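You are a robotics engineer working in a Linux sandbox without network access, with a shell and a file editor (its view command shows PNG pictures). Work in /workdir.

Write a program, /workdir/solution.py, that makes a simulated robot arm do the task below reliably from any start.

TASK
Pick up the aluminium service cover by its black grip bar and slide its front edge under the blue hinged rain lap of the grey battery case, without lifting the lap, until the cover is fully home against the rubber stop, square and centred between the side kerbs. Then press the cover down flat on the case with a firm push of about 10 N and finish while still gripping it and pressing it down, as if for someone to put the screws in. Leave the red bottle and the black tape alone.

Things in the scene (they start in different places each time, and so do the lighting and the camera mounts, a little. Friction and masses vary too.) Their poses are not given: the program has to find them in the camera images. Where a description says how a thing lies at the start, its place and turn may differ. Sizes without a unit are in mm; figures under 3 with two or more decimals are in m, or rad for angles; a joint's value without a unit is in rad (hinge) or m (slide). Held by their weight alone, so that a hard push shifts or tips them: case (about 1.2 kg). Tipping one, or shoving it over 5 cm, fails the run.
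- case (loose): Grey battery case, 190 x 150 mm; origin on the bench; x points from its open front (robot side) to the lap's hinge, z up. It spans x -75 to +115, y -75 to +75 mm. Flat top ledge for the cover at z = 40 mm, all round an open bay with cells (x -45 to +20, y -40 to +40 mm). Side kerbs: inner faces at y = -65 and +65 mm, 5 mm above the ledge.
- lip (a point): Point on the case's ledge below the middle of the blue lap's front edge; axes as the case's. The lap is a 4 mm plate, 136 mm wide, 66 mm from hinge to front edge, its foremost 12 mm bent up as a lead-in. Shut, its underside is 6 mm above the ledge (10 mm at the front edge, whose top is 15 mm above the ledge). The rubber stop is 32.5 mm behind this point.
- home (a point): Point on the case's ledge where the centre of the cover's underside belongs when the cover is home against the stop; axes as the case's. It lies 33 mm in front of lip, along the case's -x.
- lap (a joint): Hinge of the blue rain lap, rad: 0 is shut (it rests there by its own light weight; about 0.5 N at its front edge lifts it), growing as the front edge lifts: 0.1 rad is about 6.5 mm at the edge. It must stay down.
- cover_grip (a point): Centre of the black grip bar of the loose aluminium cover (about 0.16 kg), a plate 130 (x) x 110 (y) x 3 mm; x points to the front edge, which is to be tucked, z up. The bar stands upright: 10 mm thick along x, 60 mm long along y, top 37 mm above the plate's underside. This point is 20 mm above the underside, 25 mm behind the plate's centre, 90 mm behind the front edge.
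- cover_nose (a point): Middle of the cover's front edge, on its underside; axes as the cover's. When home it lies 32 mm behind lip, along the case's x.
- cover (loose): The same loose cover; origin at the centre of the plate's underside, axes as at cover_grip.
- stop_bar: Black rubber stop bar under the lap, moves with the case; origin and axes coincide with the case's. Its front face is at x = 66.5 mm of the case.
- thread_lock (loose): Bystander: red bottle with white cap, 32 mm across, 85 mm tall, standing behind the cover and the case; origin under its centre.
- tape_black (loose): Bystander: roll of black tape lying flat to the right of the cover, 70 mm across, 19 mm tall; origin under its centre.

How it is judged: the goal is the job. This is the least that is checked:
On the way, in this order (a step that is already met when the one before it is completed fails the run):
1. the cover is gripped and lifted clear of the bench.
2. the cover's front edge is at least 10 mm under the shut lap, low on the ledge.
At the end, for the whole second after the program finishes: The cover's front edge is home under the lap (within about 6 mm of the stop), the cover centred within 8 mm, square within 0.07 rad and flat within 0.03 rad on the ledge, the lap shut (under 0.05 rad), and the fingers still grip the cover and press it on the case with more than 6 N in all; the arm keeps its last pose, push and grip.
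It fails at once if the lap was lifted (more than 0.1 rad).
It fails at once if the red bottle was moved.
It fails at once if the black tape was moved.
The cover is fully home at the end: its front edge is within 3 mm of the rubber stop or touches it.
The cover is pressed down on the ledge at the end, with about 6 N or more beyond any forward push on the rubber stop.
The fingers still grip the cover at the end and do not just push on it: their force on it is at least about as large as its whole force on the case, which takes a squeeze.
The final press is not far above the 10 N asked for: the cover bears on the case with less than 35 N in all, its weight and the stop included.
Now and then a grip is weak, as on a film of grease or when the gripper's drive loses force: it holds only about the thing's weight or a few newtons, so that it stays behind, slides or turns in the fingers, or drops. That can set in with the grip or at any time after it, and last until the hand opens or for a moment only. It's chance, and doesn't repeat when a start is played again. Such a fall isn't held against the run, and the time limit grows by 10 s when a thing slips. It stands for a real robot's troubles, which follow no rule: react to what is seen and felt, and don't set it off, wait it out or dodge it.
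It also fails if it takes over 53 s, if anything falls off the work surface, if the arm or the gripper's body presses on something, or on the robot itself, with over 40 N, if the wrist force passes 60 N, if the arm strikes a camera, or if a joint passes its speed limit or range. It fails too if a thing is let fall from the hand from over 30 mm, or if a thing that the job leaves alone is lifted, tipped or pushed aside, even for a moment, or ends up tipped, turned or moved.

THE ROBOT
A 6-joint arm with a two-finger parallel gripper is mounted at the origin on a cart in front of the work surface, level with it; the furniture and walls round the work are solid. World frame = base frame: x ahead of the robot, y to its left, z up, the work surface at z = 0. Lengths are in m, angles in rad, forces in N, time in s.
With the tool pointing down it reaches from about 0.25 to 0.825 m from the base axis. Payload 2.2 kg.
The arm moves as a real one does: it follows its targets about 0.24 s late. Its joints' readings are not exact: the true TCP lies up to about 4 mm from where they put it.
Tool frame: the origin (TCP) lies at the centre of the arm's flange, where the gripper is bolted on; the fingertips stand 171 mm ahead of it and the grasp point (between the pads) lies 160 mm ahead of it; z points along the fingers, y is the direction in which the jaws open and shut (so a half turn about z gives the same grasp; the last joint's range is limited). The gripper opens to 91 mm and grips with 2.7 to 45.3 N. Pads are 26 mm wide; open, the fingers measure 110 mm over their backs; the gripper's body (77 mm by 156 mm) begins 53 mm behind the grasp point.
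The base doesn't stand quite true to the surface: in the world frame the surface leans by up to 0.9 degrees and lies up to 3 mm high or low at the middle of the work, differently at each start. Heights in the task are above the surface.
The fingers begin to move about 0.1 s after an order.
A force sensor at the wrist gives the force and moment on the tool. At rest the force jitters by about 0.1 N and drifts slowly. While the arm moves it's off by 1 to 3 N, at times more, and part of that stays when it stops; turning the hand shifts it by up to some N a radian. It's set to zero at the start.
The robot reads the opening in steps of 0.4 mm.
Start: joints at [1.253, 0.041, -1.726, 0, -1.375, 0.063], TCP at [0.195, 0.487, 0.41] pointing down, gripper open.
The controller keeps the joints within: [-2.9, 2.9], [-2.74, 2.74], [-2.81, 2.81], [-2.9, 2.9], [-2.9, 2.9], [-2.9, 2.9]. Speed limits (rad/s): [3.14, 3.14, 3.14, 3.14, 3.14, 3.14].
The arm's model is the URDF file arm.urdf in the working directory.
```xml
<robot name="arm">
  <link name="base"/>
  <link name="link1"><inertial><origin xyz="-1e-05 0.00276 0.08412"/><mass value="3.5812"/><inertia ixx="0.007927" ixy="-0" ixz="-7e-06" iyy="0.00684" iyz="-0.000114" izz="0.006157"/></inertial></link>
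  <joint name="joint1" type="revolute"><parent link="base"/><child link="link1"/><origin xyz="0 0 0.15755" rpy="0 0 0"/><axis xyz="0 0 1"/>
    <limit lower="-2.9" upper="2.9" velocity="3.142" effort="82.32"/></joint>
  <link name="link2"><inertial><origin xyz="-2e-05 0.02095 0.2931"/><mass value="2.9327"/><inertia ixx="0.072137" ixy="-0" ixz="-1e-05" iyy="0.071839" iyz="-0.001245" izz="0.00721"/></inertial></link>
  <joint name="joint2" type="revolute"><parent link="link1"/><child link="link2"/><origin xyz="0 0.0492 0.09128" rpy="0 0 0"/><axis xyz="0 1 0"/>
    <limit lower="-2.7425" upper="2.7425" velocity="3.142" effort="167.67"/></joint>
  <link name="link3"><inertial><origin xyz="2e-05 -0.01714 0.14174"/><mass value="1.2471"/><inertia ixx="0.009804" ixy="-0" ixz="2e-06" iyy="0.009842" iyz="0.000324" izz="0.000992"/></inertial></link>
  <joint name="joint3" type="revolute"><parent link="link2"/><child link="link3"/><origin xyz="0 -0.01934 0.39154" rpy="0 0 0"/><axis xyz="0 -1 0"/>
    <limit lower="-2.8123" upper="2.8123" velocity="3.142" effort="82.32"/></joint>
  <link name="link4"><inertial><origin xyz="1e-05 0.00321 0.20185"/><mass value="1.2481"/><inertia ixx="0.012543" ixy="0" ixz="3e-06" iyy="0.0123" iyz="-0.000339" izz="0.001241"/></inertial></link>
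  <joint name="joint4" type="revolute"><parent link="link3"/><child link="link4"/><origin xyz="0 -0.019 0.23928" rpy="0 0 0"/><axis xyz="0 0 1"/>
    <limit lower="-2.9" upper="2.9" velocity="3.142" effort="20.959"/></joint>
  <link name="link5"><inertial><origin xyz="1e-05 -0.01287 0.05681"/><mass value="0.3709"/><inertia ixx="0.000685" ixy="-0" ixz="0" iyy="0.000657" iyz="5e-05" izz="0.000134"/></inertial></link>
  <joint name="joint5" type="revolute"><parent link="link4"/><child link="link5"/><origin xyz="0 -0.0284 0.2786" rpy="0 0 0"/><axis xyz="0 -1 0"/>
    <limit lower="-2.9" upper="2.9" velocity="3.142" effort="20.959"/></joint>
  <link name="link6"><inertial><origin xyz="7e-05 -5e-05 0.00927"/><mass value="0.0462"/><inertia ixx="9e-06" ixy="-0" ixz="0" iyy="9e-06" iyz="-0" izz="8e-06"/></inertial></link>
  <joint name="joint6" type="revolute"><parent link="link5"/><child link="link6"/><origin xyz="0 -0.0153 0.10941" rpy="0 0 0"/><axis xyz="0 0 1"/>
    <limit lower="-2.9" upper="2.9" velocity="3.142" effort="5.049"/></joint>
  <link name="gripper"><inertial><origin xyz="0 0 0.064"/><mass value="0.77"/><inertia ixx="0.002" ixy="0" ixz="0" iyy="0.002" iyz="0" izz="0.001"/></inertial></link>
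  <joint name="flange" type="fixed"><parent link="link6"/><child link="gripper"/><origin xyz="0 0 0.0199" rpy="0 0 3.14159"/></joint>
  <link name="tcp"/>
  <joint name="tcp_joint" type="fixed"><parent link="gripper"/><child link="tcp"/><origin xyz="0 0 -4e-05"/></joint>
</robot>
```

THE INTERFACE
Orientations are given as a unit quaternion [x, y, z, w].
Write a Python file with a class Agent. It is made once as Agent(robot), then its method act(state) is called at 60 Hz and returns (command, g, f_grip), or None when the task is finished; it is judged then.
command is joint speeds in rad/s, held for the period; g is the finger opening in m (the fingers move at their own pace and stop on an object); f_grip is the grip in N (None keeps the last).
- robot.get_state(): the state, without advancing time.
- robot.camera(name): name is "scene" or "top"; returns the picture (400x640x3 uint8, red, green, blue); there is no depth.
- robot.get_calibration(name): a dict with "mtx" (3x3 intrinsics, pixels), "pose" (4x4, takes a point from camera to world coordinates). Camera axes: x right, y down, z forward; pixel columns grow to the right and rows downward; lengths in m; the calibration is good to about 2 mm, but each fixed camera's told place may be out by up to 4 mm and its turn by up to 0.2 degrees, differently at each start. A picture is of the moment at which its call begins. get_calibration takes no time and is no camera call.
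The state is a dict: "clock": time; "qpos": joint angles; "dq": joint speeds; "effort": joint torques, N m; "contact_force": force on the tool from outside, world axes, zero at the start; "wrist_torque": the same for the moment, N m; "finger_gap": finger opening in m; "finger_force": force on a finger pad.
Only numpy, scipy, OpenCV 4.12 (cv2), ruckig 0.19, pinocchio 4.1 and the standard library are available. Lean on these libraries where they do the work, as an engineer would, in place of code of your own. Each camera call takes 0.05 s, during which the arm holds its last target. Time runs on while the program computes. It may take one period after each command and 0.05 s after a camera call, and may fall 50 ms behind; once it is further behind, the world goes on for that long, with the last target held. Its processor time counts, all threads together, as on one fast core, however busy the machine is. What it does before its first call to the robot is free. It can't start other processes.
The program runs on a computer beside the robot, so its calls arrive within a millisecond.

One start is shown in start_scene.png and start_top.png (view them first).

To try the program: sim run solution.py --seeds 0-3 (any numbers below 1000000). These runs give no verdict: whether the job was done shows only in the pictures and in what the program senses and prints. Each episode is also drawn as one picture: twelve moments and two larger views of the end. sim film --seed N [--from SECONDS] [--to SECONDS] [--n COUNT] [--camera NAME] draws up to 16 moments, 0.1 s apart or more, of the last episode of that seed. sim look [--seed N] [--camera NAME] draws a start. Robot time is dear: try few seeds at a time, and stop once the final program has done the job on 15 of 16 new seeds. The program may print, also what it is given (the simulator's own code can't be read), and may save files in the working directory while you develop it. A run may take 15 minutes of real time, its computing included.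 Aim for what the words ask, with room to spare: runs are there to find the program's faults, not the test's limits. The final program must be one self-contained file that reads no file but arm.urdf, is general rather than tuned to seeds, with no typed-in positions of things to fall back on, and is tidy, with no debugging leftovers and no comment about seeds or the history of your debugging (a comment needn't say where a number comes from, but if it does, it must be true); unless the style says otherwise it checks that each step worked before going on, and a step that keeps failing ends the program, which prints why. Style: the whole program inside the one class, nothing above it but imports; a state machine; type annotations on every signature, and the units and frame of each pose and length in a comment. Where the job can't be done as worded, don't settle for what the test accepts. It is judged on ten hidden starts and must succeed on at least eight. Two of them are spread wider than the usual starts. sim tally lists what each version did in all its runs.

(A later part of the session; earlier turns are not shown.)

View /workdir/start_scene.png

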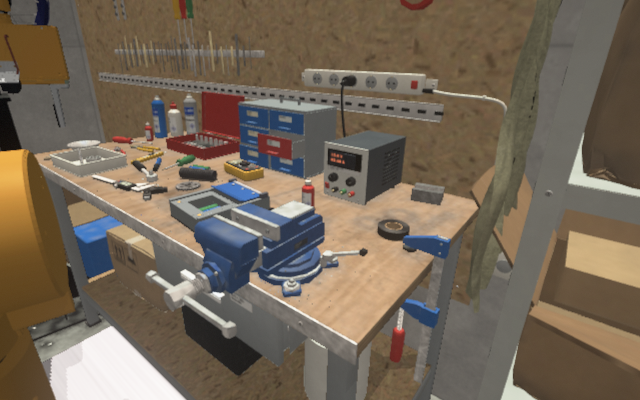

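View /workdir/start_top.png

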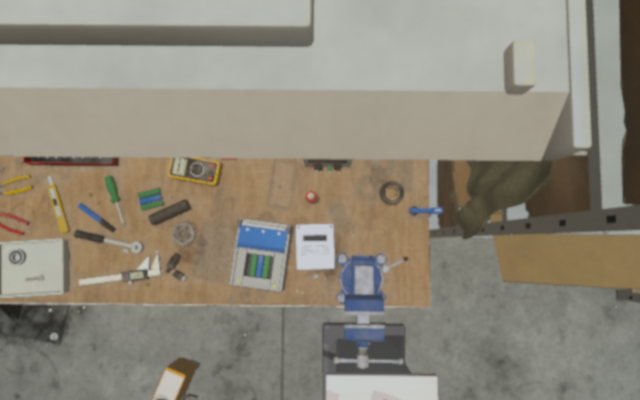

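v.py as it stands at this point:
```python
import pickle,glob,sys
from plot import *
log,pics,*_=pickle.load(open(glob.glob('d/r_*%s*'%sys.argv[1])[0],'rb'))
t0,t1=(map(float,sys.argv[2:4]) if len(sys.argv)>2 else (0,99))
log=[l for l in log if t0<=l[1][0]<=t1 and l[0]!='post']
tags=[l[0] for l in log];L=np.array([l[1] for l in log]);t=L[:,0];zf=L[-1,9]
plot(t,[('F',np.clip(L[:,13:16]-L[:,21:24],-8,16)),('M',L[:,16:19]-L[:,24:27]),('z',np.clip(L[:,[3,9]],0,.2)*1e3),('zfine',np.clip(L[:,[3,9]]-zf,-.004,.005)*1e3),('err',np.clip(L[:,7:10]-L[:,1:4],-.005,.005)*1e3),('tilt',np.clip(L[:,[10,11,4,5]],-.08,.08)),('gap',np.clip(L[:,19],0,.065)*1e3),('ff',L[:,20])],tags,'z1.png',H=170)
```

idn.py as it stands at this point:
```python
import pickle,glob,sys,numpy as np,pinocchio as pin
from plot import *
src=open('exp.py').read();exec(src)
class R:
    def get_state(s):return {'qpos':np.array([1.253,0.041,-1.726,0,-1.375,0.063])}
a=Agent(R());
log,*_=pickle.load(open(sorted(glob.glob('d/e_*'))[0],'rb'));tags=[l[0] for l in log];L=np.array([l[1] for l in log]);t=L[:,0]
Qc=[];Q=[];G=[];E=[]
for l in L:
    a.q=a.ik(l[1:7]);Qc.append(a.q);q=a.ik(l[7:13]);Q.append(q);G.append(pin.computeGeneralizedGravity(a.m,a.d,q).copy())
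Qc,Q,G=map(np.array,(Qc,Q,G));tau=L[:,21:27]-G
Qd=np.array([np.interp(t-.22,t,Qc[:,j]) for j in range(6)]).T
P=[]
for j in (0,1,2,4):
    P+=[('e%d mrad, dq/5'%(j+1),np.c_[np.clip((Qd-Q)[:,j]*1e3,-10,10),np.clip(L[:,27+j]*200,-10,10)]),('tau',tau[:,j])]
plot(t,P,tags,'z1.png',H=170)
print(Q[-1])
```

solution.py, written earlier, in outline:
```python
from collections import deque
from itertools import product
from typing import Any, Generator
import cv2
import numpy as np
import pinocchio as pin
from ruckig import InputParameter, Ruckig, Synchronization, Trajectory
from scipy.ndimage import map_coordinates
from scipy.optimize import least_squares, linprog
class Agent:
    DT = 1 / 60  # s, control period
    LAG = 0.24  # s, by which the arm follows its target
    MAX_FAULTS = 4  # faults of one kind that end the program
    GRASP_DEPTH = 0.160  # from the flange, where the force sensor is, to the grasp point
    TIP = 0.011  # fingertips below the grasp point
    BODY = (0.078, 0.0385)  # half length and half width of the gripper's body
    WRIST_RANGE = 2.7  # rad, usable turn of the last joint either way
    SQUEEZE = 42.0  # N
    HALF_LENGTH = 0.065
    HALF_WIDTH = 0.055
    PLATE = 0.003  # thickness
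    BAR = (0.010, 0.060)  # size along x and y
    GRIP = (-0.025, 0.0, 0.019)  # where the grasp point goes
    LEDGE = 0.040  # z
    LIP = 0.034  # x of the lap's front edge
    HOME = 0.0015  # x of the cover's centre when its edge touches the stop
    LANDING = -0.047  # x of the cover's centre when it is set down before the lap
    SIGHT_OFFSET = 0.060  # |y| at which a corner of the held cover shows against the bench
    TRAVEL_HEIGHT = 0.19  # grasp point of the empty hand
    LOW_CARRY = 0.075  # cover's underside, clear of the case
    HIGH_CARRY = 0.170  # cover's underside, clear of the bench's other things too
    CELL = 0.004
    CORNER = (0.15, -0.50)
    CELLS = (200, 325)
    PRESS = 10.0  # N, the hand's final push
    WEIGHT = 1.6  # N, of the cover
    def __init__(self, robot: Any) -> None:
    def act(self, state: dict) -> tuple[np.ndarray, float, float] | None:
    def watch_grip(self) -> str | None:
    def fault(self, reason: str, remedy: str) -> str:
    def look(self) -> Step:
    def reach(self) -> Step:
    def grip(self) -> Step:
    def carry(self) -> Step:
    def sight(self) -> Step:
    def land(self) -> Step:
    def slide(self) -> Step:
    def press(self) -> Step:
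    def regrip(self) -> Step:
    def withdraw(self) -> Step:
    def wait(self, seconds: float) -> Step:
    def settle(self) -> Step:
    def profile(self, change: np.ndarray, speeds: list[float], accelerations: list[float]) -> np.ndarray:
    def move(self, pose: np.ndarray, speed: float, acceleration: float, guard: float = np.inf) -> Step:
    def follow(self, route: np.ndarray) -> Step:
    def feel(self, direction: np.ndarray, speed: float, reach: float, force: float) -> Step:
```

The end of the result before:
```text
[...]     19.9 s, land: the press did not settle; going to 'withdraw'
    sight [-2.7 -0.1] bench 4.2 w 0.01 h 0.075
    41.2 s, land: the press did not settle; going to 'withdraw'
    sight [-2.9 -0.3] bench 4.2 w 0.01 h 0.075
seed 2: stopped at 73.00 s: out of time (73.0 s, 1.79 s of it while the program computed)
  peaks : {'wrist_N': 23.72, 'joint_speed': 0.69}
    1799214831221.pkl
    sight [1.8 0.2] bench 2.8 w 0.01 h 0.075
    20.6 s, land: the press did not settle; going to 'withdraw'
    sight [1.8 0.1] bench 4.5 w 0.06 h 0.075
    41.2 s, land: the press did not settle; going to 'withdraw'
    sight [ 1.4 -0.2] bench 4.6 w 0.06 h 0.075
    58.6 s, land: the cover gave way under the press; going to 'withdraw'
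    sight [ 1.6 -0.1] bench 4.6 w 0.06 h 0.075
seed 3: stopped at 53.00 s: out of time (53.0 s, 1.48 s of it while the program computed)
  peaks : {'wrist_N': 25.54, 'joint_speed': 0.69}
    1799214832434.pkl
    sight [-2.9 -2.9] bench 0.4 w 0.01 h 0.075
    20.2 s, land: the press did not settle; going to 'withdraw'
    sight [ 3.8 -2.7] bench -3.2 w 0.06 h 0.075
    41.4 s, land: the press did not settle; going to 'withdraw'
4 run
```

```bash
cd /workdir; python3 v.py 1799214831361 0 20
```

View /workdir/z1.png

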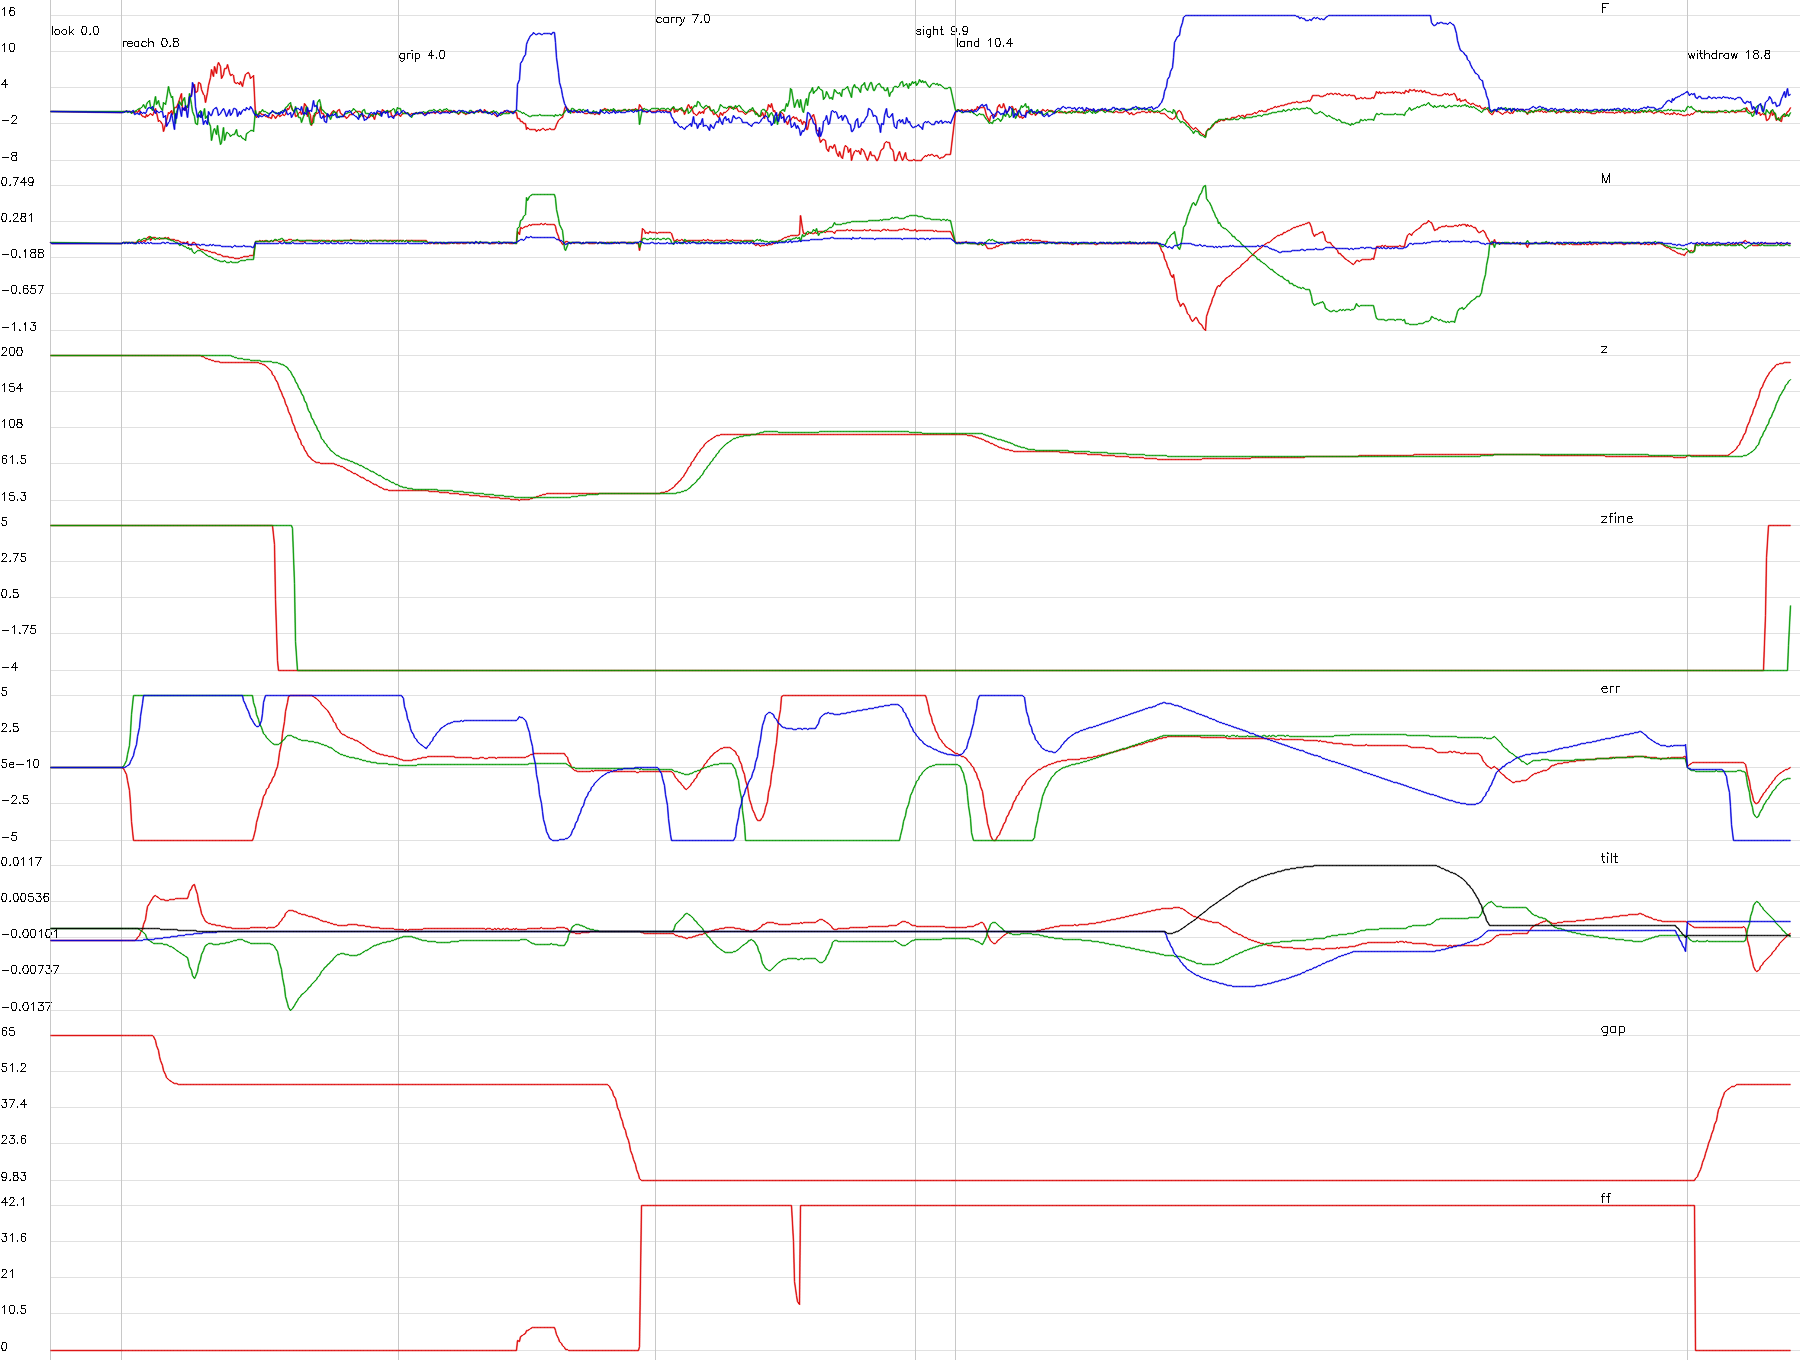

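```bash
cd /workdir; cat >> idn.py <<'E'
from scipy.signal import lfilter
from scipy.optimize import least_squares
k0=np.argmax(t>.9);sel=slice(k0,None)
tu=np.arange(t[k0],t[-1],1/60);U=lambda Y:np.array([np.interp(tu,t,Y[:,j]) for j in range(Y.shape[1])]).T
Qc_,Q_,tau_,dq_=U(Qc),U(Q),U(tau),U(L[:,27:33]);tg=[tags[min(np.searchsorted(t,x),len(t)-1)] for x in tu]
def filt(p):
    a=np.exp(-1/60/p[1]);X=np.array([np.interp(tu-p[0],tu,Qc_[:,j]) for j in range(6)]).T;X0=X[0]
    return lfilter([1-a],[1,-a],X-X0,axis=0)+X0
def fitj(p,j,m,I=True):
    Qf=filt(p);e=(Qf-Q_)[:,j];v=np.gradient(Qf[:,j])*60
    A=np.c_[e,v,dq_[:,j],np.ones(len(e)),np.cumsum(e)/60,tu][m]
    if not I:A=A[:,:4]
    c=np.linalg.lstsq(A,tau_[m,j],rcond=None)[0];return c,A@c-tau_[m,j]
m=(tu>14.5)&(tu<23)
r=least_squares(lambda p:np.concatenate([fitj(p,j,m,False)[1] for j in (0,1,2,4)]),[.1,.1]);print(r.x);P=[]
for j in range(6):
    c,res=fitj(r.x,j,m,False);print(j,c,res.std())
    Qf=filt(r.x);e=(Qf-Q_)[:,j];I=tau_[:,j]-np.c_[e,np.gradient(Qf[:,j])*60,dq_[:,j]]@c[:3]
    if j in(0,1,2,4):P+=[('e',np.clip(e*1e3,-6,6)),('I,tau',np.clip(np.c_[I,tau_[:,j]],tau_[:,j].min(),tau_[:,j].max()))]
plot(tu,[('F',U(L[:,13:16]))]+P,tg,'z1.png',H=150)
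E
python3 idn.py
```

View /workdir/z1.png

```text
[ 7.69666400e-01  3.10310583e-01 -1.79913141e+00 -1.96777847e-05
 -1.02819862e+00 -6.67960650e-01]
[0.07402833 0.13955214]
0 [1142.77678359   81.21255027 -101.92859465    3.10783298] 0.08602386915998295
1 [2250.12594761   80.65319069 -138.0388008     6.99720165] 0.149731878301688
2 [1247.8043099    36.48329578  -63.66404646   -5.17189186] 0.06457764626929369
3 [ 2.93639729e+00  1.26831878e-12  3.31281630e-02 -8.32733932e-01] 0.004108146755040125
4 [428.77753528 -20.07841065  -6.09890301   1.42899681] 0.056727587115013564
5 [165.01313246  -2.17487159  -1.56271005  -0.32362858] 0.00575928005898338
```

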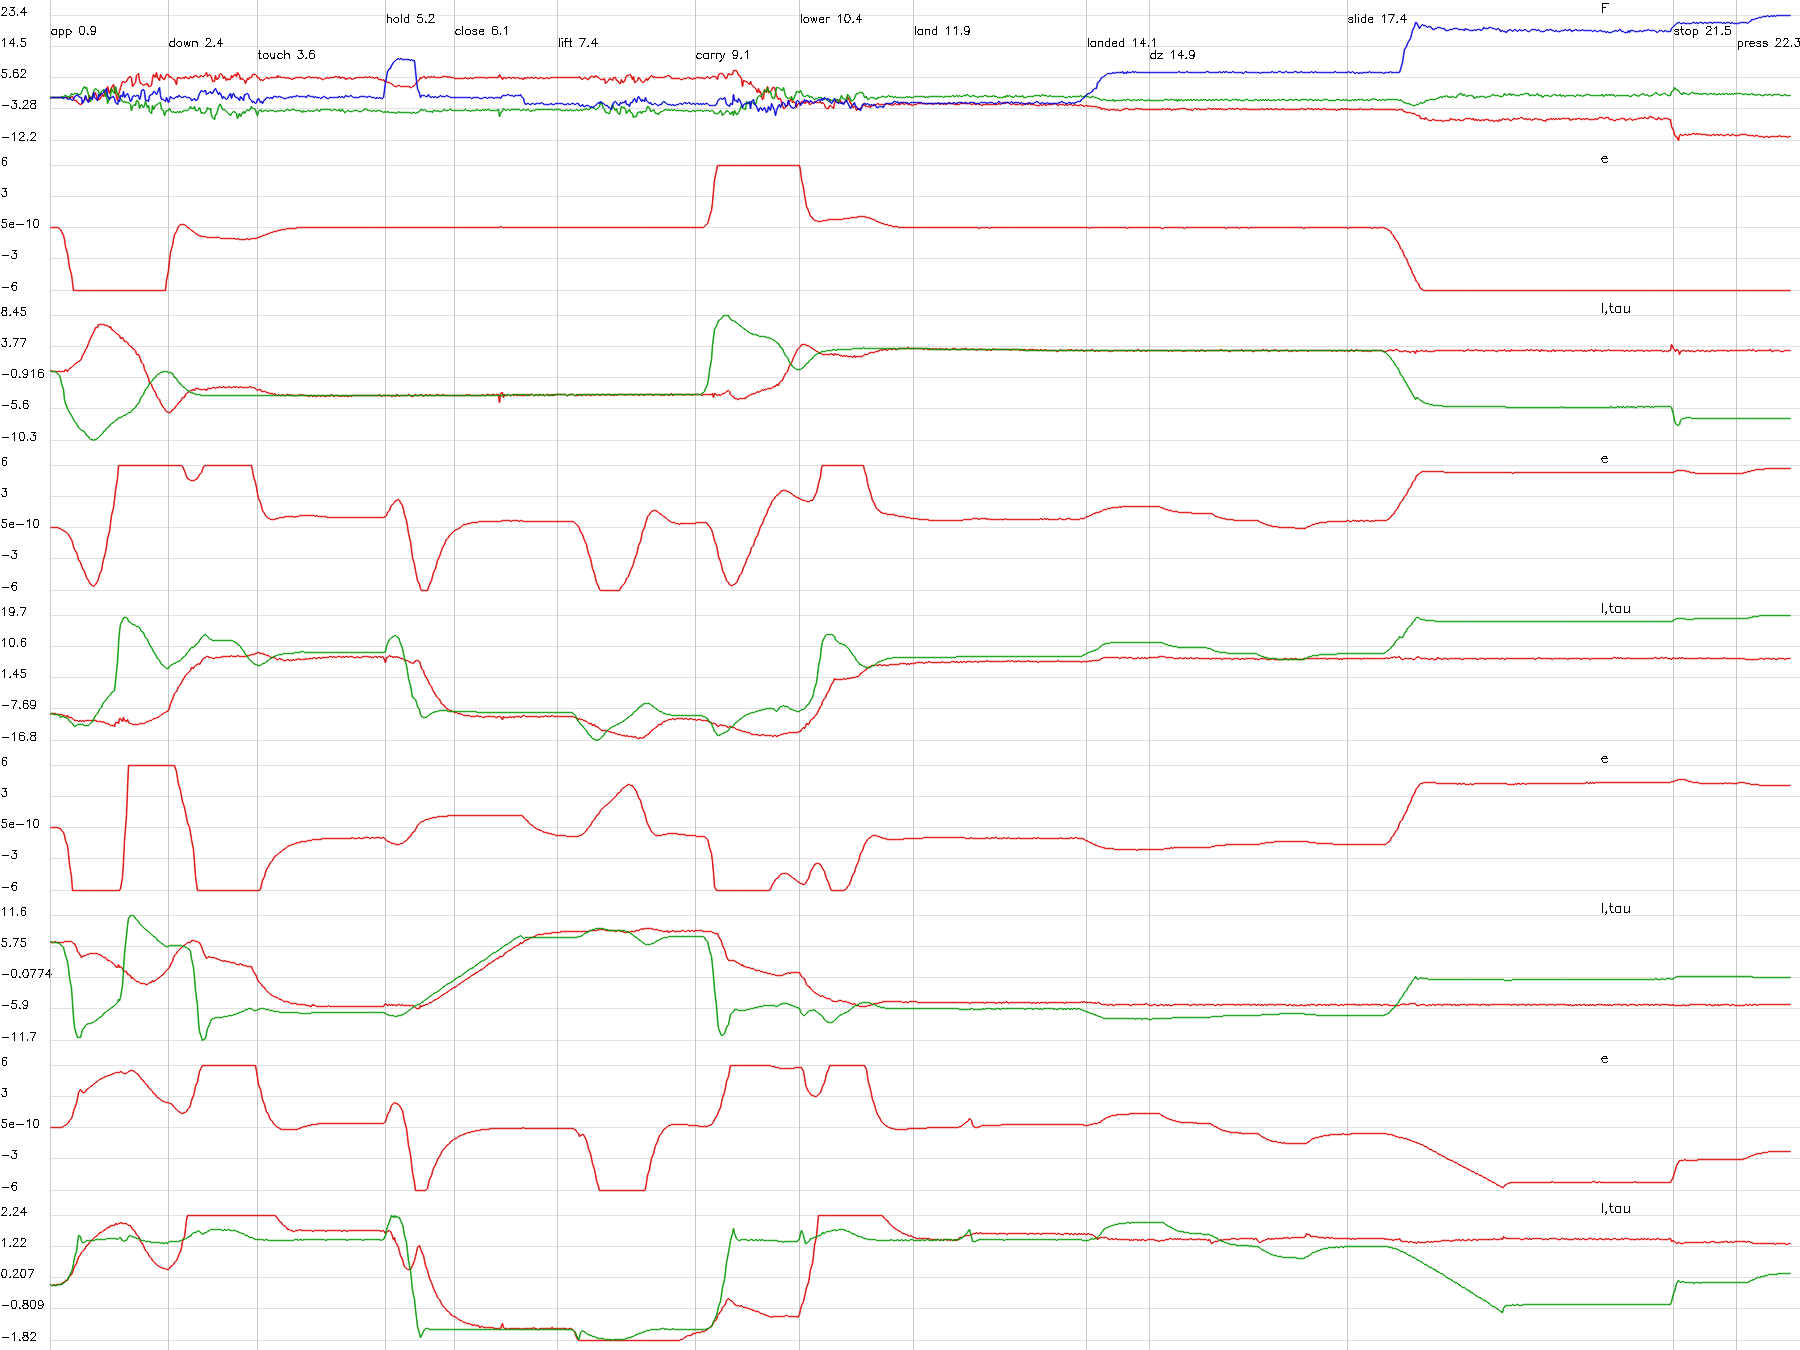

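```bash
cd /workdir; cat > k.py <<'E'
import pickle,glob,sys,numpy as np
from solution import Agent as A
np.set_printoptions(precision=2,suppress=True,linewidth=200)
def show(f,t0,t1,k):
    log,pics,_,_,case=pickle.load(open(glob.glob('d/r_*%s*'%f)[0],'rb'));R=case[:3,:3]
    for tag,l in [x for x in log if t0<=x[1][0]<=t1][::k]:
        w=l[13:19]-l[21:27];F=R.T@w[:3];M=R.T@(w[3:]+np.cross([0,0,.16],w[:3]));Mb=M+np.cross([0,0,.019],F)
        p=(np.linalg.inv(case)@np.r_[l[7:10],1])[:3];pt=(np.linalg.inv(case)@np.r_[l[1:4],1])[:3]
        print(tag,'%.2f'%l[0],'tgt',pt*1e3,'p',p*1e3,'tilt',(R.T@np.r_[l[10:12],0])[:2]*1e3,'F',F,'M',M[:2],'cop',np.round(np.array([-Mb[1],Mb[0]])/max(F[2],.5)*1e3),'%.1f %.0f'%(l[19]*1e3,l[20]))
if __name__=='__main__':
    for a in sys.argv[1:]:
        f,t0,t1,k=a.split(',');print(f);show(f,float(t0),float(t1),int(k))
E
python3 k.py 831361,12.7,13.4,3 831361,13.4,16.6,15 831745,13.6,17,8 831221,14.4,18,10 832434,14,18,10
```

```text
831361
land 12.71 tgt [-74.51   1.25  67.59] p [-72.9    3.52  71.86] tilt [ 4.31 -3.23] F [-0.04 -0.04  0.65] M [-0. -0.] cop [ 5. -0.] 9.8 42
land 12.76 tgt [-74.51   1.25  67.19] p [-72.82   3.62  71.57] tilt [ 4.48 -3.35] F [-0.28  0.07  1.3 ] M [-0.06 -0.07] cop [ 56. -50.] 9.8 42
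land 12.81 tgt [-74.51   1.25  66.92] p [-72.75   3.72  71.37] tilt [ 4.63 -3.49] F [-0.44  0.42  3.27] M [-0.27 -0.13] cop [ 41. -84.] 9.8 42
land 12.86 tgt [-74.52   1.28  66.87] p [-72.72   3.76  71.29] tilt [ 4.65 -3.52] F [-1.06 -0.17  5.75] M [-0.34 -0.15] cop [ 29. -58.] 9.8 42
land 12.91 tgt [-74.52   1.31  66.86] p [-72.69   3.81  71.21] tilt [ 4.77 -3.61] F [-1.19  0.13  8.98] M [-0.44 -0.12] cop [ 16. -50.] 9.8 42
land 12.96 tgt [-74.52   1.33  66.91] p [-72.7    3.83  71.17] tilt [ 4.75 -3.79] F [ 0.22 -1.11 12.43] M [-0.54 -0.11] cop [  9. -41.] 9.8 42
land 13.01 tgt [-74.52   1.35  67.02] p [-72.7    3.84  71.16] tilt [ 4.59 -3.89] F [-0.4  -1.72 14.72] M [-0.51 -0.08] cop [  6. -33.] 9.8 42
land 13.06 tgt [-74.51   1.37  67.12] p [-72.7    3.84  71.16] tilt [ 4.12 -4.27] F [-1.41 -2.48 17.47] M [-0.51 -0.06] cop [  5. -27.] 9.8 42
land 13.11 tgt [-74.5    1.38  67.24] p [-72.7    3.83  71.15] tilt [ 3.66 -4.65] F [-2.09 -3.21 20.04] M [-0.51 -0.02] cop [  3. -22.] 9.8 42
land 13.16 tgt [-74.49   1.39  67.35] p [-72.69   3.87  71.14] tilt [ 3.35 -5.01] F [-2.17 -3.44 22.01] M [-0.46  0.01] cop [  2. -18.] 9.8 42
land 13.21 tgt [-74.48   1.4   67.46] p [-72.69   3.87  71.13] tilt [ 3.04 -5.25] F [-2.75 -4.13 24.43] M [-0.45  0.03] cop [  1. -15.] 9.8 42
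land 13.26 tgt [-74.47   1.41  67.57] p [-72.69   3.88  71.12] tilt [ 2.84 -5.4 ] F [-3.18 -4.65 26.2 ] M [-0.45  0.06] cop [  0. -14.] 9.8 42
land 13.31 tgt [-74.46   1.41  67.68] p [-72.69   3.88  71.13] tilt [ 2.64 -5.44] F [-2.39 -3.33 26.44] M [-0.4   0.03] cop [  1. -13.] 9.8 42
land 13.36 tgt [-74.45   1.42  67.79] p [-72.7    3.86  71.12] tilt [ 2.45 -5.42] F [-2.1  -2.43 27.64] M [-0.38 -0.  ] cop [  1. -12.] 9.8 42
831361
land 13.41 tgt [-74.44   1.43  67.91] p [-72.69   3.86  71.11] tilt [ 2.35 -5.36] F [-1.49 -1.77 28.28] M [-0.31 -0.01] cop [  1. -10.] 9.8 42
land 13.66 tgt [-74.39   1.45  68.46] p [-72.69   3.86  71.12] tilt [ 0.05 -3.79] F [-0.48 -1.36 23.68] M [-0.11 -0.09] cop [ 4. -4.] 9.8 42
land 13.91 tgt [-74.36   1.45  69.  ] p [-72.69   3.86  71.13] tilt [-1.68 -2.63] F [ 0.16 -0.63 20.69] M [ 0.06 -0.22] cop [11.  4.] 9.8 42
land 14.16 tgt [-74.33   1.43  69.53] p [-72.69   3.86  71.14] tilt [-2.45 -2.09] F [ 0.96  0.21 17.6 ] M [ 0.14 -0.26] cop [14.  7.] 9.8 42
land 14.41 tgt [-74.32   1.41  70.05] p [-72.74   3.79  71.15] tilt [-2.78 -1.87] F [ 1.53  0.8  15.39] M [ 0.19 -0.3 ] cop [18. 11.] 9.8 42
land 14.66 tgt [-74.31   1.38  70.56] p [-72.83   3.73  71.14] tilt [-2.82 -1.4 ] F [ 2.78 -0.32 15.56] M [ 0.2  -0.39] cop [22. 13.] 9.8 42
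land 14.91 tgt [-74.3    1.35  71.07] p [-73.03   3.77  71.14] tilt [-2.63 -0.73] F [ 2.86 -1.58 17.24] M [ 0.14 -0.43] cop [22. 10.] 9.8 42
land 15.16 tgt [-74.3    1.34  71.57] p [-73.08   3.79  71.13] tilt [-1.97  0.11] F [ 2.35 -1.05 18.71] M [ 0.07 -0.46] cop [22.  5.] 9.8 42
land 15.41 tgt [-74.3    1.34  72.07] p [-73.08   3.79  71.13] tilt [-1.86  0.29] F [ 3.28 -0.09 18.12] M [ 0.1  -0.47] cop [22.  6.] 9.8 42
land 15.66 tgt [-74.3    1.34  72.57] p [-73.22   3.72  71.13] tilt [-2.12  0.74] F [ 3.48  0.92 17.32] M [ 0.12 -0.47] cop [23.  6.] 9.8 42
land 15.91 tgt [-74.3    1.34  73.07] p [-73.44   3.61  71.14] tilt [-2.64  1.52] F [ 2.64  1.32 14.33] M [ 0.08 -0.52] cop [33.  4.] 9.8 42
land 16.16 tgt [-74.33   1.32  73.53] p [-73.59   3.55  71.15] tilt [-2.79  1.95] F [ 2.22  1.34 12.99] M [ 0.14 -0.54] cop [38.  9.] 9.8 42
land 16.41 tgt [-74.41   1.28  73.7 ] p [-73.72   3.46  71.21] tilt [-2.71  2.11] F [0.88 0.37 6.04] M [ 0.17 -0.53] cop [84. 27.] 9.8 42
831745
land 13.61 tgt [-68.94  -5.05  62.87] p [-67.8   -4.77  65.88] tilt [ 0.61 -2.42] F [-0.17 -0.04  0.03] M [ 0.   -0.02] cop [49.  7.] 9.8 42
land 13.74 tgt [-68.94  -5.05  61.8 ] p [-68.07  -4.83  64.59] tilt [ 0.52 -1.95] F [0.06 0.06 0.36] M [-0.02  0.01] cop [-31. -34.] 9.8 42
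land 13.88 tgt [-68.94  -5.05  60.74] p [-68.18  -4.86  63.46] tilt [ 0.46 -1.78] F [-0.18  0.4   1.7 ] M [-0.1   0.01] cop [ -1. -65.] 9.8 42
land 14.01 tgt [-68.93  -4.99  60.47] p [-67.94  -4.84  63.28] tilt [ 0.47 -2.28] F [-1.55  0.17  7.52] M [-0.4   0.06] cop [ -4. -53.] 9.8 42
land 14.14 tgt [-68.9   -4.92  60.65] p [-67.83  -4.78  63.2 ] tilt [ 0.25 -2.49] F [-1.68 -1.3  12.69] M [-0.56  0.03] cop [  0. -42.] 9.8 42
land 14.28 tgt [-68.87  -4.87  60.95] p [-67.79  -4.77  63.2 ] tilt [-2.17 -2.65] F [-3.69 -1.37 16.88] M [-0.37  0.15] cop [ -4. -21.] 9.8 42
land 14.41 tgt [-68.84  -4.85  61.25] p [-67.71  -4.7   63.16] tilt [-4.47 -2.97] F [-3.57 -1.17 18.92] M [-0.24  0.18] cop [ -6. -11.] 9.8 42
land 14.54 tgt [-68.81  -4.83  61.55] p [-67.7   -4.7   63.17] tilt [-6.18 -2.97] F [-3.31 -1.45 21.54] M [-0.06  0.17] cop [-5. -2.] 9.8 42
land 14.68 tgt [-68.79  -4.83  61.84] p [-67.71  -4.69  63.17] tilt [-7.25 -2.57] F [-1.52 -1.45 19.93] M [0.06 0.1 ] cop [-4.  4.] 9.8 42
land 14.81 tgt [-68.76  -4.83  62.13] p [-67.68  -4.69  63.18] tilt [-7.78 -1.12] F [-1.   -1.5  19.07] M [0.13 0.07] cop [-3.  8.] 9.8 42
land 14.94 tgt [-68.74  -4.83  62.42] p [-67.66  -4.69  63.18] tilt [-8.1  0.2] F [-0.44 -1.31 17.61] M [0.11 0.01] cop [0. 8.] 9.8 42
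land 15.07 tgt [-68.71  -4.84  62.7 ] p [-67.66  -4.69  63.16] tilt [-8.39  1.44] F [ 0.55 -1.34 16.13] M [0.14 0.01] cop [-1. 10.] 9.8 42
land 15.21 tgt [-68.69  -4.86  62.98] p [-67.63  -4.69  63.19] tilt [-8.64  2.47] F [ 0.87 -1.58 14.53] M [ 0.21 -0.07] cop [ 4. 16.] 9.8 42
land 15.34 tgt [-68.68  -4.87  63.26] p [-67.63  -4.69  63.19] tilt [-8.86  3.48] F [ 1.64 -1.33 12.93] M [ 0.22 -0.07] cop [ 3. 19.] 9.8 42
land 15.47 tgt [-68.66  -4.89  63.53] p [-67.67  -4.66  63.19] tilt [-9.02  4.41] F [ 1.86 -0.75 11.76] M [ 0.26 -0.12] cop [ 7. 24.] 9.8 42
land 15.61 tgt [-68.65  -4.92  63.75] p [-67.7   -4.65  63.19] tilt [-9.17  5.18] F [ 2.22 -0.18 10.31] M [ 0.27 -0.14] cop [ 9. 27.] 9.8 42
land 15.74 tgt [-68.65  -4.95  63.9 ] p [-67.95  -4.58  63.19] tilt [-8.95  6.41] F [ 1.81 -0.5   9.87] M [ 0.19 -0.2 ] cop [16. 21.] 9.8 42
land 15.88 tgt [-68.65  -4.98  64.05] p [-68.25  -4.36  63.21] tilt [-8.11  7.43] F [ 1.37 -1.41 10.07] M [ 0.18 -0.29] cop [26. 21.] 9.8 42
land 16.01 tgt [-68.66  -4.99  64.2 ] p [-68.42  -4.13  63.2 ] tilt [-7.33  8.01] F [ 1.04 -1.97 10.91] M [ 0.12 -0.31] cop [27. 14.] 9.8 42
land 16.14 tgt [-68.68  -5.    64.39] p [-68.49  -4.    63.19] tilt [-6.79  8.2 ] F [ 0.62 -2.21 11.85] M [ 0.02 -0.32] cop [26.  6.] 9.8 42
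land 16.27 tgt [-68.68  -5.    64.64] p [-68.52  -3.9   63.19] tilt [-6.44  8.28] F [ 0.64 -2.4  12.64] M [-0.  -0.3] cop [23.  3.] 9.8 42
land 16.41 tgt [-68.68  -5.    64.91] p [-68.53  -3.85  63.19] tilt [-6.27  8.31] F [ 0.42 -2.48 13.05] M [-0.02 -0.33] cop [25.  2.] 9.8 42
land 16.54 tgt [-68.68  -5.    65.17] p [-68.53  -3.84  63.2 ] tilt [-6.22  8.31] F [ 0.38 -2.52 13.09] M [-0.02 -0.33] cop [25.  2.] 9.8 42
land 16.68 tgt [-68.68  -5.    65.44] p [-68.54  -3.83  63.19] tilt [-6.21  8.32] F [ 0.43 -2.53 12.8 ] M [-0.02 -0.33] cop [25.  2.] 9.8 42
land 16.81 tgt [-68.68  -5.    65.71] p [-68.53  -3.83  63.2 ] tilt [-6.21  8.31] F [ 0.9  -2.28 12.72] M [-0.06 -0.32] cop [24. -1.] 9.8 42
land 16.94 tgt [-68.68  -5.    65.96] p [-68.56  -3.81  63.2 ] tilt [-6.2   8.41] F [ 1.3  -1.54 12.39] M [-0.02 -0.34] cop [26.  1.] 9.8 42
831221
land 14.41 tgt [-74.21  -0.53  67.35] p [-72.99   1.19  71.21] tilt [ 3.44 -2.58] F [ 0.1  -0.11  0.24] M [0.01 0.02] cop [-42.  24.] 9.8 42
land 14.57 tgt [-74.21  -0.53  66.15] p [-72.69   1.61  70.41] tilt [ 4.38 -3.24] F [-0.67 -0.27  2.55] M [ 0.07 -0.22] cop [92. 29.] 9.8 42
land 14.74 tgt [-74.3   -0.57  65.92] p [-72.28   2.24  70.04] tilt [ 6.3  -4.52] F [-0.71 -0.55  4.19] M [ 0.14 -0.27] cop [68. 36.] 9.8 42
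land 14.91 tgt [-74.34  -0.63  65.99] p [-72.29   2.53  69.48] tilt [ 8.26 -5.95] F [-1.35 -3.53 16.19] M [ 0.69 -0.35] cop [23. 47.] 9.8 42
land 15.07 tgt [-74.33  -0.7   66.34] p [-72.11   2.99  69.29] tilt [10.83 -7.62] F [-1.63 -3.95 20.15] M [ 0.6  -0.12] cop [ 8. 34.] 9.8 42
land 15.24 tgt [-74.3   -0.74  66.7 ] p [-72.12   2.99  69.29] tilt [13.05 -9.09] F [-1.06 -2.8  18.48] M [ 0.43 -0.08] cop [ 5. 26.] 9.8 42
land 15.41 tgt [-74.27  -0.77  67.07] p [-72.13   2.97  69.29] tilt [14.33 -9.89] F [-0.3  -1.87 16.75] M [ 0.34 -0.01] cop [ 1. 22.] 9.8 42
land 15.57 tgt [-74.24  -0.8   67.44] p [-72.12   3.02  69.29] tilt [ 15.08 -10.28] F [ 0.69 -1.11 14.77] M [ 0.24 -0.09] cop [ 5. 18.] 9.8 42
land 15.74 tgt [-74.21  -0.82  67.81] p [-72.37   3.17  69.3 ] tilt [15.97 -9.48] F [ 2.67 -1.25 13.23] M [ 0.16 -0.11] cop [ 5. 14.] 9.8 42
land 15.91 tgt [-74.19  -0.84  68.17] p [-72.91   3.46  69.31] tilt [17.25 -7.76] F [ 2.41 -0.9  12.18] M [ 0.01 -0.16] cop [10.  2.] 9.8 42
land 16.07 tgt [-74.18  -0.84  68.47] p [-72.92   3.45  69.3 ] tilt [18.35 -6.5 ] F [ 2.65  0.18 11.38] M [-0.04 -0.25] cop [17. -4.] 9.8 42
land 16.24 tgt [-74.18  -0.84  68.73] p [-73.     3.45  69.31] tilt [18.84 -5.8 ] F [ 2.4  -0.22 10.76] M [-0.06 -0.26] cop [20. -5.] 9.8 42
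land 16.41 tgt [-74.18  -0.83  68.96] p [-73.06   3.46  69.31] tilt [19.   -5.54] F [ 2.18 -0.35  9.99] M [-0.09 -0.29] cop [25. -8.] 9.8 42
land 16.57 tgt [-74.18  -0.81  69.14] p [-73.07   3.47  69.32] tilt [19.03 -5.52] F [ 2.25 -0.27  9.76] M [-0.1  -0.27] cop [24. -9.] 9.8 42
land 16.74 tgt [-74.18  -0.79  69.32] p [-73.07   3.46  69.31] tilt [19.03 -5.52] F [ 2.35 -0.33  9.73] M [-0.09 -0.27] cop [23. -9.] 9.8 42
land 16.91 tgt [-74.19  -0.77  69.5 ] p [-73.08   3.46  69.31] tilt [19.02 -5.51] F [ 2.32 -0.25  9.72] M [-0.1  -0.27] cop [ 23. -10.] 9.8 42
land 17.07 tgt [-74.19  -0.75  69.67] p [-73.08   3.46  69.31] tilt [19.01 -5.52] F [ 2.29 -0.41  9.65] M [-0.08 -0.27] cop [24. -7.] 9.8 42
land 17.24 tgt [-74.2   -0.73  69.85] p [-73.08   3.46  69.31] tilt [19.01 -5.5 ] F [ 2.08 -0.35  9.62] M [-0.08 -0.3 ] cop [27. -8.] 9.8 42
land 17.41 tgt [-74.21  -0.71  70.  ] p [-73.19   3.41  69.32] tilt [18.75 -5.23] F [1.41 1.51 8.92] M [-0.07 -0.32] cop [ 33. -11.] 9.8 42
land 17.57 tgt [-74.22  -0.7   70.12] p [-73.38   3.19  69.31] tilt [17.92 -4.64] F [1.17 1.9  8.69] M [ 0.04 -0.31] cop [33.  0.] 9.8 42
land 17.74 tgt [-74.24  -0.71  70.24] p [-73.44   3.11  69.31] tilt [17.64 -4.44] F [1.07 1.56 8.73] M [ 0.12 -0.32] cop [34. 11.] 9.8 42
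land 17.91 tgt [-74.26  -0.71  70.36] p [-73.45   3.1   69.3 ] tilt [17.61 -4.43] F [0.82 1.73 8.95] M [ 0.08 -0.34] cop [37.  6.] 9.8 42
832434
land 14.01 tgt [-69.85   2.97  57.95] p [-69.29   3.49  60.6 ] tilt [ 1.25 -1.27] F [-0.29  0.13  0.13] M [-0.03 -0.05] cop [113. -55.] 9.8 42
land 14.18 tgt [-69.85   2.97  56.62] p [-69.3    3.48  59.3 ] tilt [ 1.22 -1.27] F [-0.44 -0.    1.53] M [-0.08 -0.12] cop [ 86. -50.] 9.8 42
land 14.34 tgt [-69.93   3.04  56.29] p [-68.9    3.77  58.75] tilt [ 1.89 -2.3 ] F [-1.15 -0.22  4.76] M [-0.29 -0.35] cop [ 79. -60.] 9.8 42
land 14.51 tgt [-70.03   3.12  56.15] p [-68.8    4.    58.14] tilt [-0.16 -5.6 ] F [-1.36  0.38  6.29] M [-0.41 -0.54] cop [ 89. -66.] 9.8 42
land 14.68 tgt [-70.13   3.21  56.07] p [-68.98   4.01  57.44] tilt [ -4.82 -10.1 ] F [-1.11  0.01  6.81] M [-0.32 -0.62] cop [ 94. -47.] 9.8 42
land 14.84 tgt [-70.24   3.28  56.02] p [-69.11   4.09  56.77] tilt [ -9.54 -14.89] F [-1.18  0.14  7.41] M [-0.32 -0.68] cop [ 95. -44.] 9.8 42
land 15.01 tgt [-70.32   3.35  56.07] p [-69.12   4.22  56.43] tilt [-14.52 -19.73] F [-1.48 -0.18 12.49] M [-0.39 -0.44] cop [ 38. -31.] 9.8 42
land 15.18 tgt [-70.33   3.37  56.39] p [-69.12   4.23  56.43] tilt [-18.86 -22.98] F [-1.96 -1.49 16.46] M [-0.05 -0.15] cop [12. -1.] 9.8 42
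land 15.34 tgt [-70.31   3.36  56.74] p [-69.13   4.25  56.43] tilt [-20.72 -24.34] F [-2.   -1.73 16.63] M [ 0.13 -0.09] cop [ 7. 10.] 9.8 42
land 15.51 tgt [-70.29   3.33  57.1 ] p [-69.13   4.25  56.42] tilt [-20.86 -24.42] F [-1.97 -1.71 16.3 ] M [ 0.14 -0.07] cop [ 7. 11.] 9.8 42
land 15.68 tgt [-70.27   3.3   57.45] p [-69.12   4.25  56.45] tilt [-20.75 -24.54] F [-0.78 -1.15 12.  ] M [ 0.14 -0.08] cop [ 8. 14.] 9.8 42
land 15.84 tgt [-70.25   3.27  57.78] p [-69.13   4.25  56.44] tilt [-20.75 -24.52] F [-0.79 -1.19 12.  ] M [ 0.16 -0.08] cop [ 8. 16.] 9.8 42
land 16.01 tgt [-70.23   3.23  58.07] p [-69.11   4.26  56.45] tilt [-20.61 -24.64] F [ 1.11 -0.55  7.34] M [ 0.17 -0.07] cop [ 7. 25.] 9.8 42
land 16.18 tgt [-70.22   3.19  58.19] p [-69.38   4.53  56.45] tilt [-19.46 -23.83] F [ 1.65 -1.71  7.25] M [ 0.1  -0.12] cop [12. 19.] 9.8 42
land 16.34 tgt [-70.22   3.19  58.21] p [-70.24   4.92  56.45] tilt [-16.02 -21.41] F [ 1.04 -0.03  4.35] M [-0.21 -0.3 ] cop [ 64. -47.] 9.8 42
land 16.51 tgt [-70.33   3.24  57.98] p [-70.84   4.24  56.94] tilt [-13.08 -19.98] F [-0.16  0.31  1.55] M [-0.05 -0.18] cop [121. -37.] 9.8 42
land 16.68 tgt [-70.33   3.24  57.73] p [-71.51   3.56  57.18] tilt [-13.06 -19.92] F [-0.2  -0.06 -0.04] M [ 0.01 -0.02] cop [39. 30.] 9.8 42
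land 16.84 tgt [-70.33   3.24  57.43] p [-71.45   3.49  57.61] tilt [-12.82 -20.78] F [-0.1   0.33 -0.45] M [-0.06  0.06] cop [-111. -135.] 9.8 42
land 17.01 tgt [-70.33   3.24  57.11] p [-70.38   3.42  57.87] tilt [-13.17 -24.32] F [-0.08  0.19  0.16] M [-0.02  0.01] cop [-13. -40.] 9.8 42
land 17.18 tgt [-70.33   3.24  56.81] p [-69.98   3.43  57.91] tilt [-13.2  -25.65] F [ 0.15  0.39 -0.32] M [-0.05  0.05] cop [ -97. -114.] 9.8 42
land 17.34 tgt [-70.33   3.24  56.5 ] p [-69.72   3.49  57.94] tilt [-13.   -26.51] F [ 0.02  0.18 -0.09] M [-0.01  0.03] cop [-56. -35.] 9.8 42
land 17.51 tgt [-70.33   3.24  56.19] p [-69.53   3.59  57.95] tilt [-12.7  -27.17] F [-0.05  0.07 -0.22] M [-0.01  0.02] cop [-44. -15.] 9.8 42
land 17.68 tgt [-70.33   3.24  55.88] p [-69.37   3.68  57.96] tilt [-12.37 -27.72] F [ 0.01 -0.14 -0.  ] M [0.03 0.03] cop [-53.  73.] 9.8 42
land 17.84 tgt [-70.33   3.24  55.58] p [-69.22   3.78  57.96] tilt [-12.   -28.23] F [-0.02  0.32 -0.09] M [-0.04  0.02] cop [-44. -97.] 9.8 42
```

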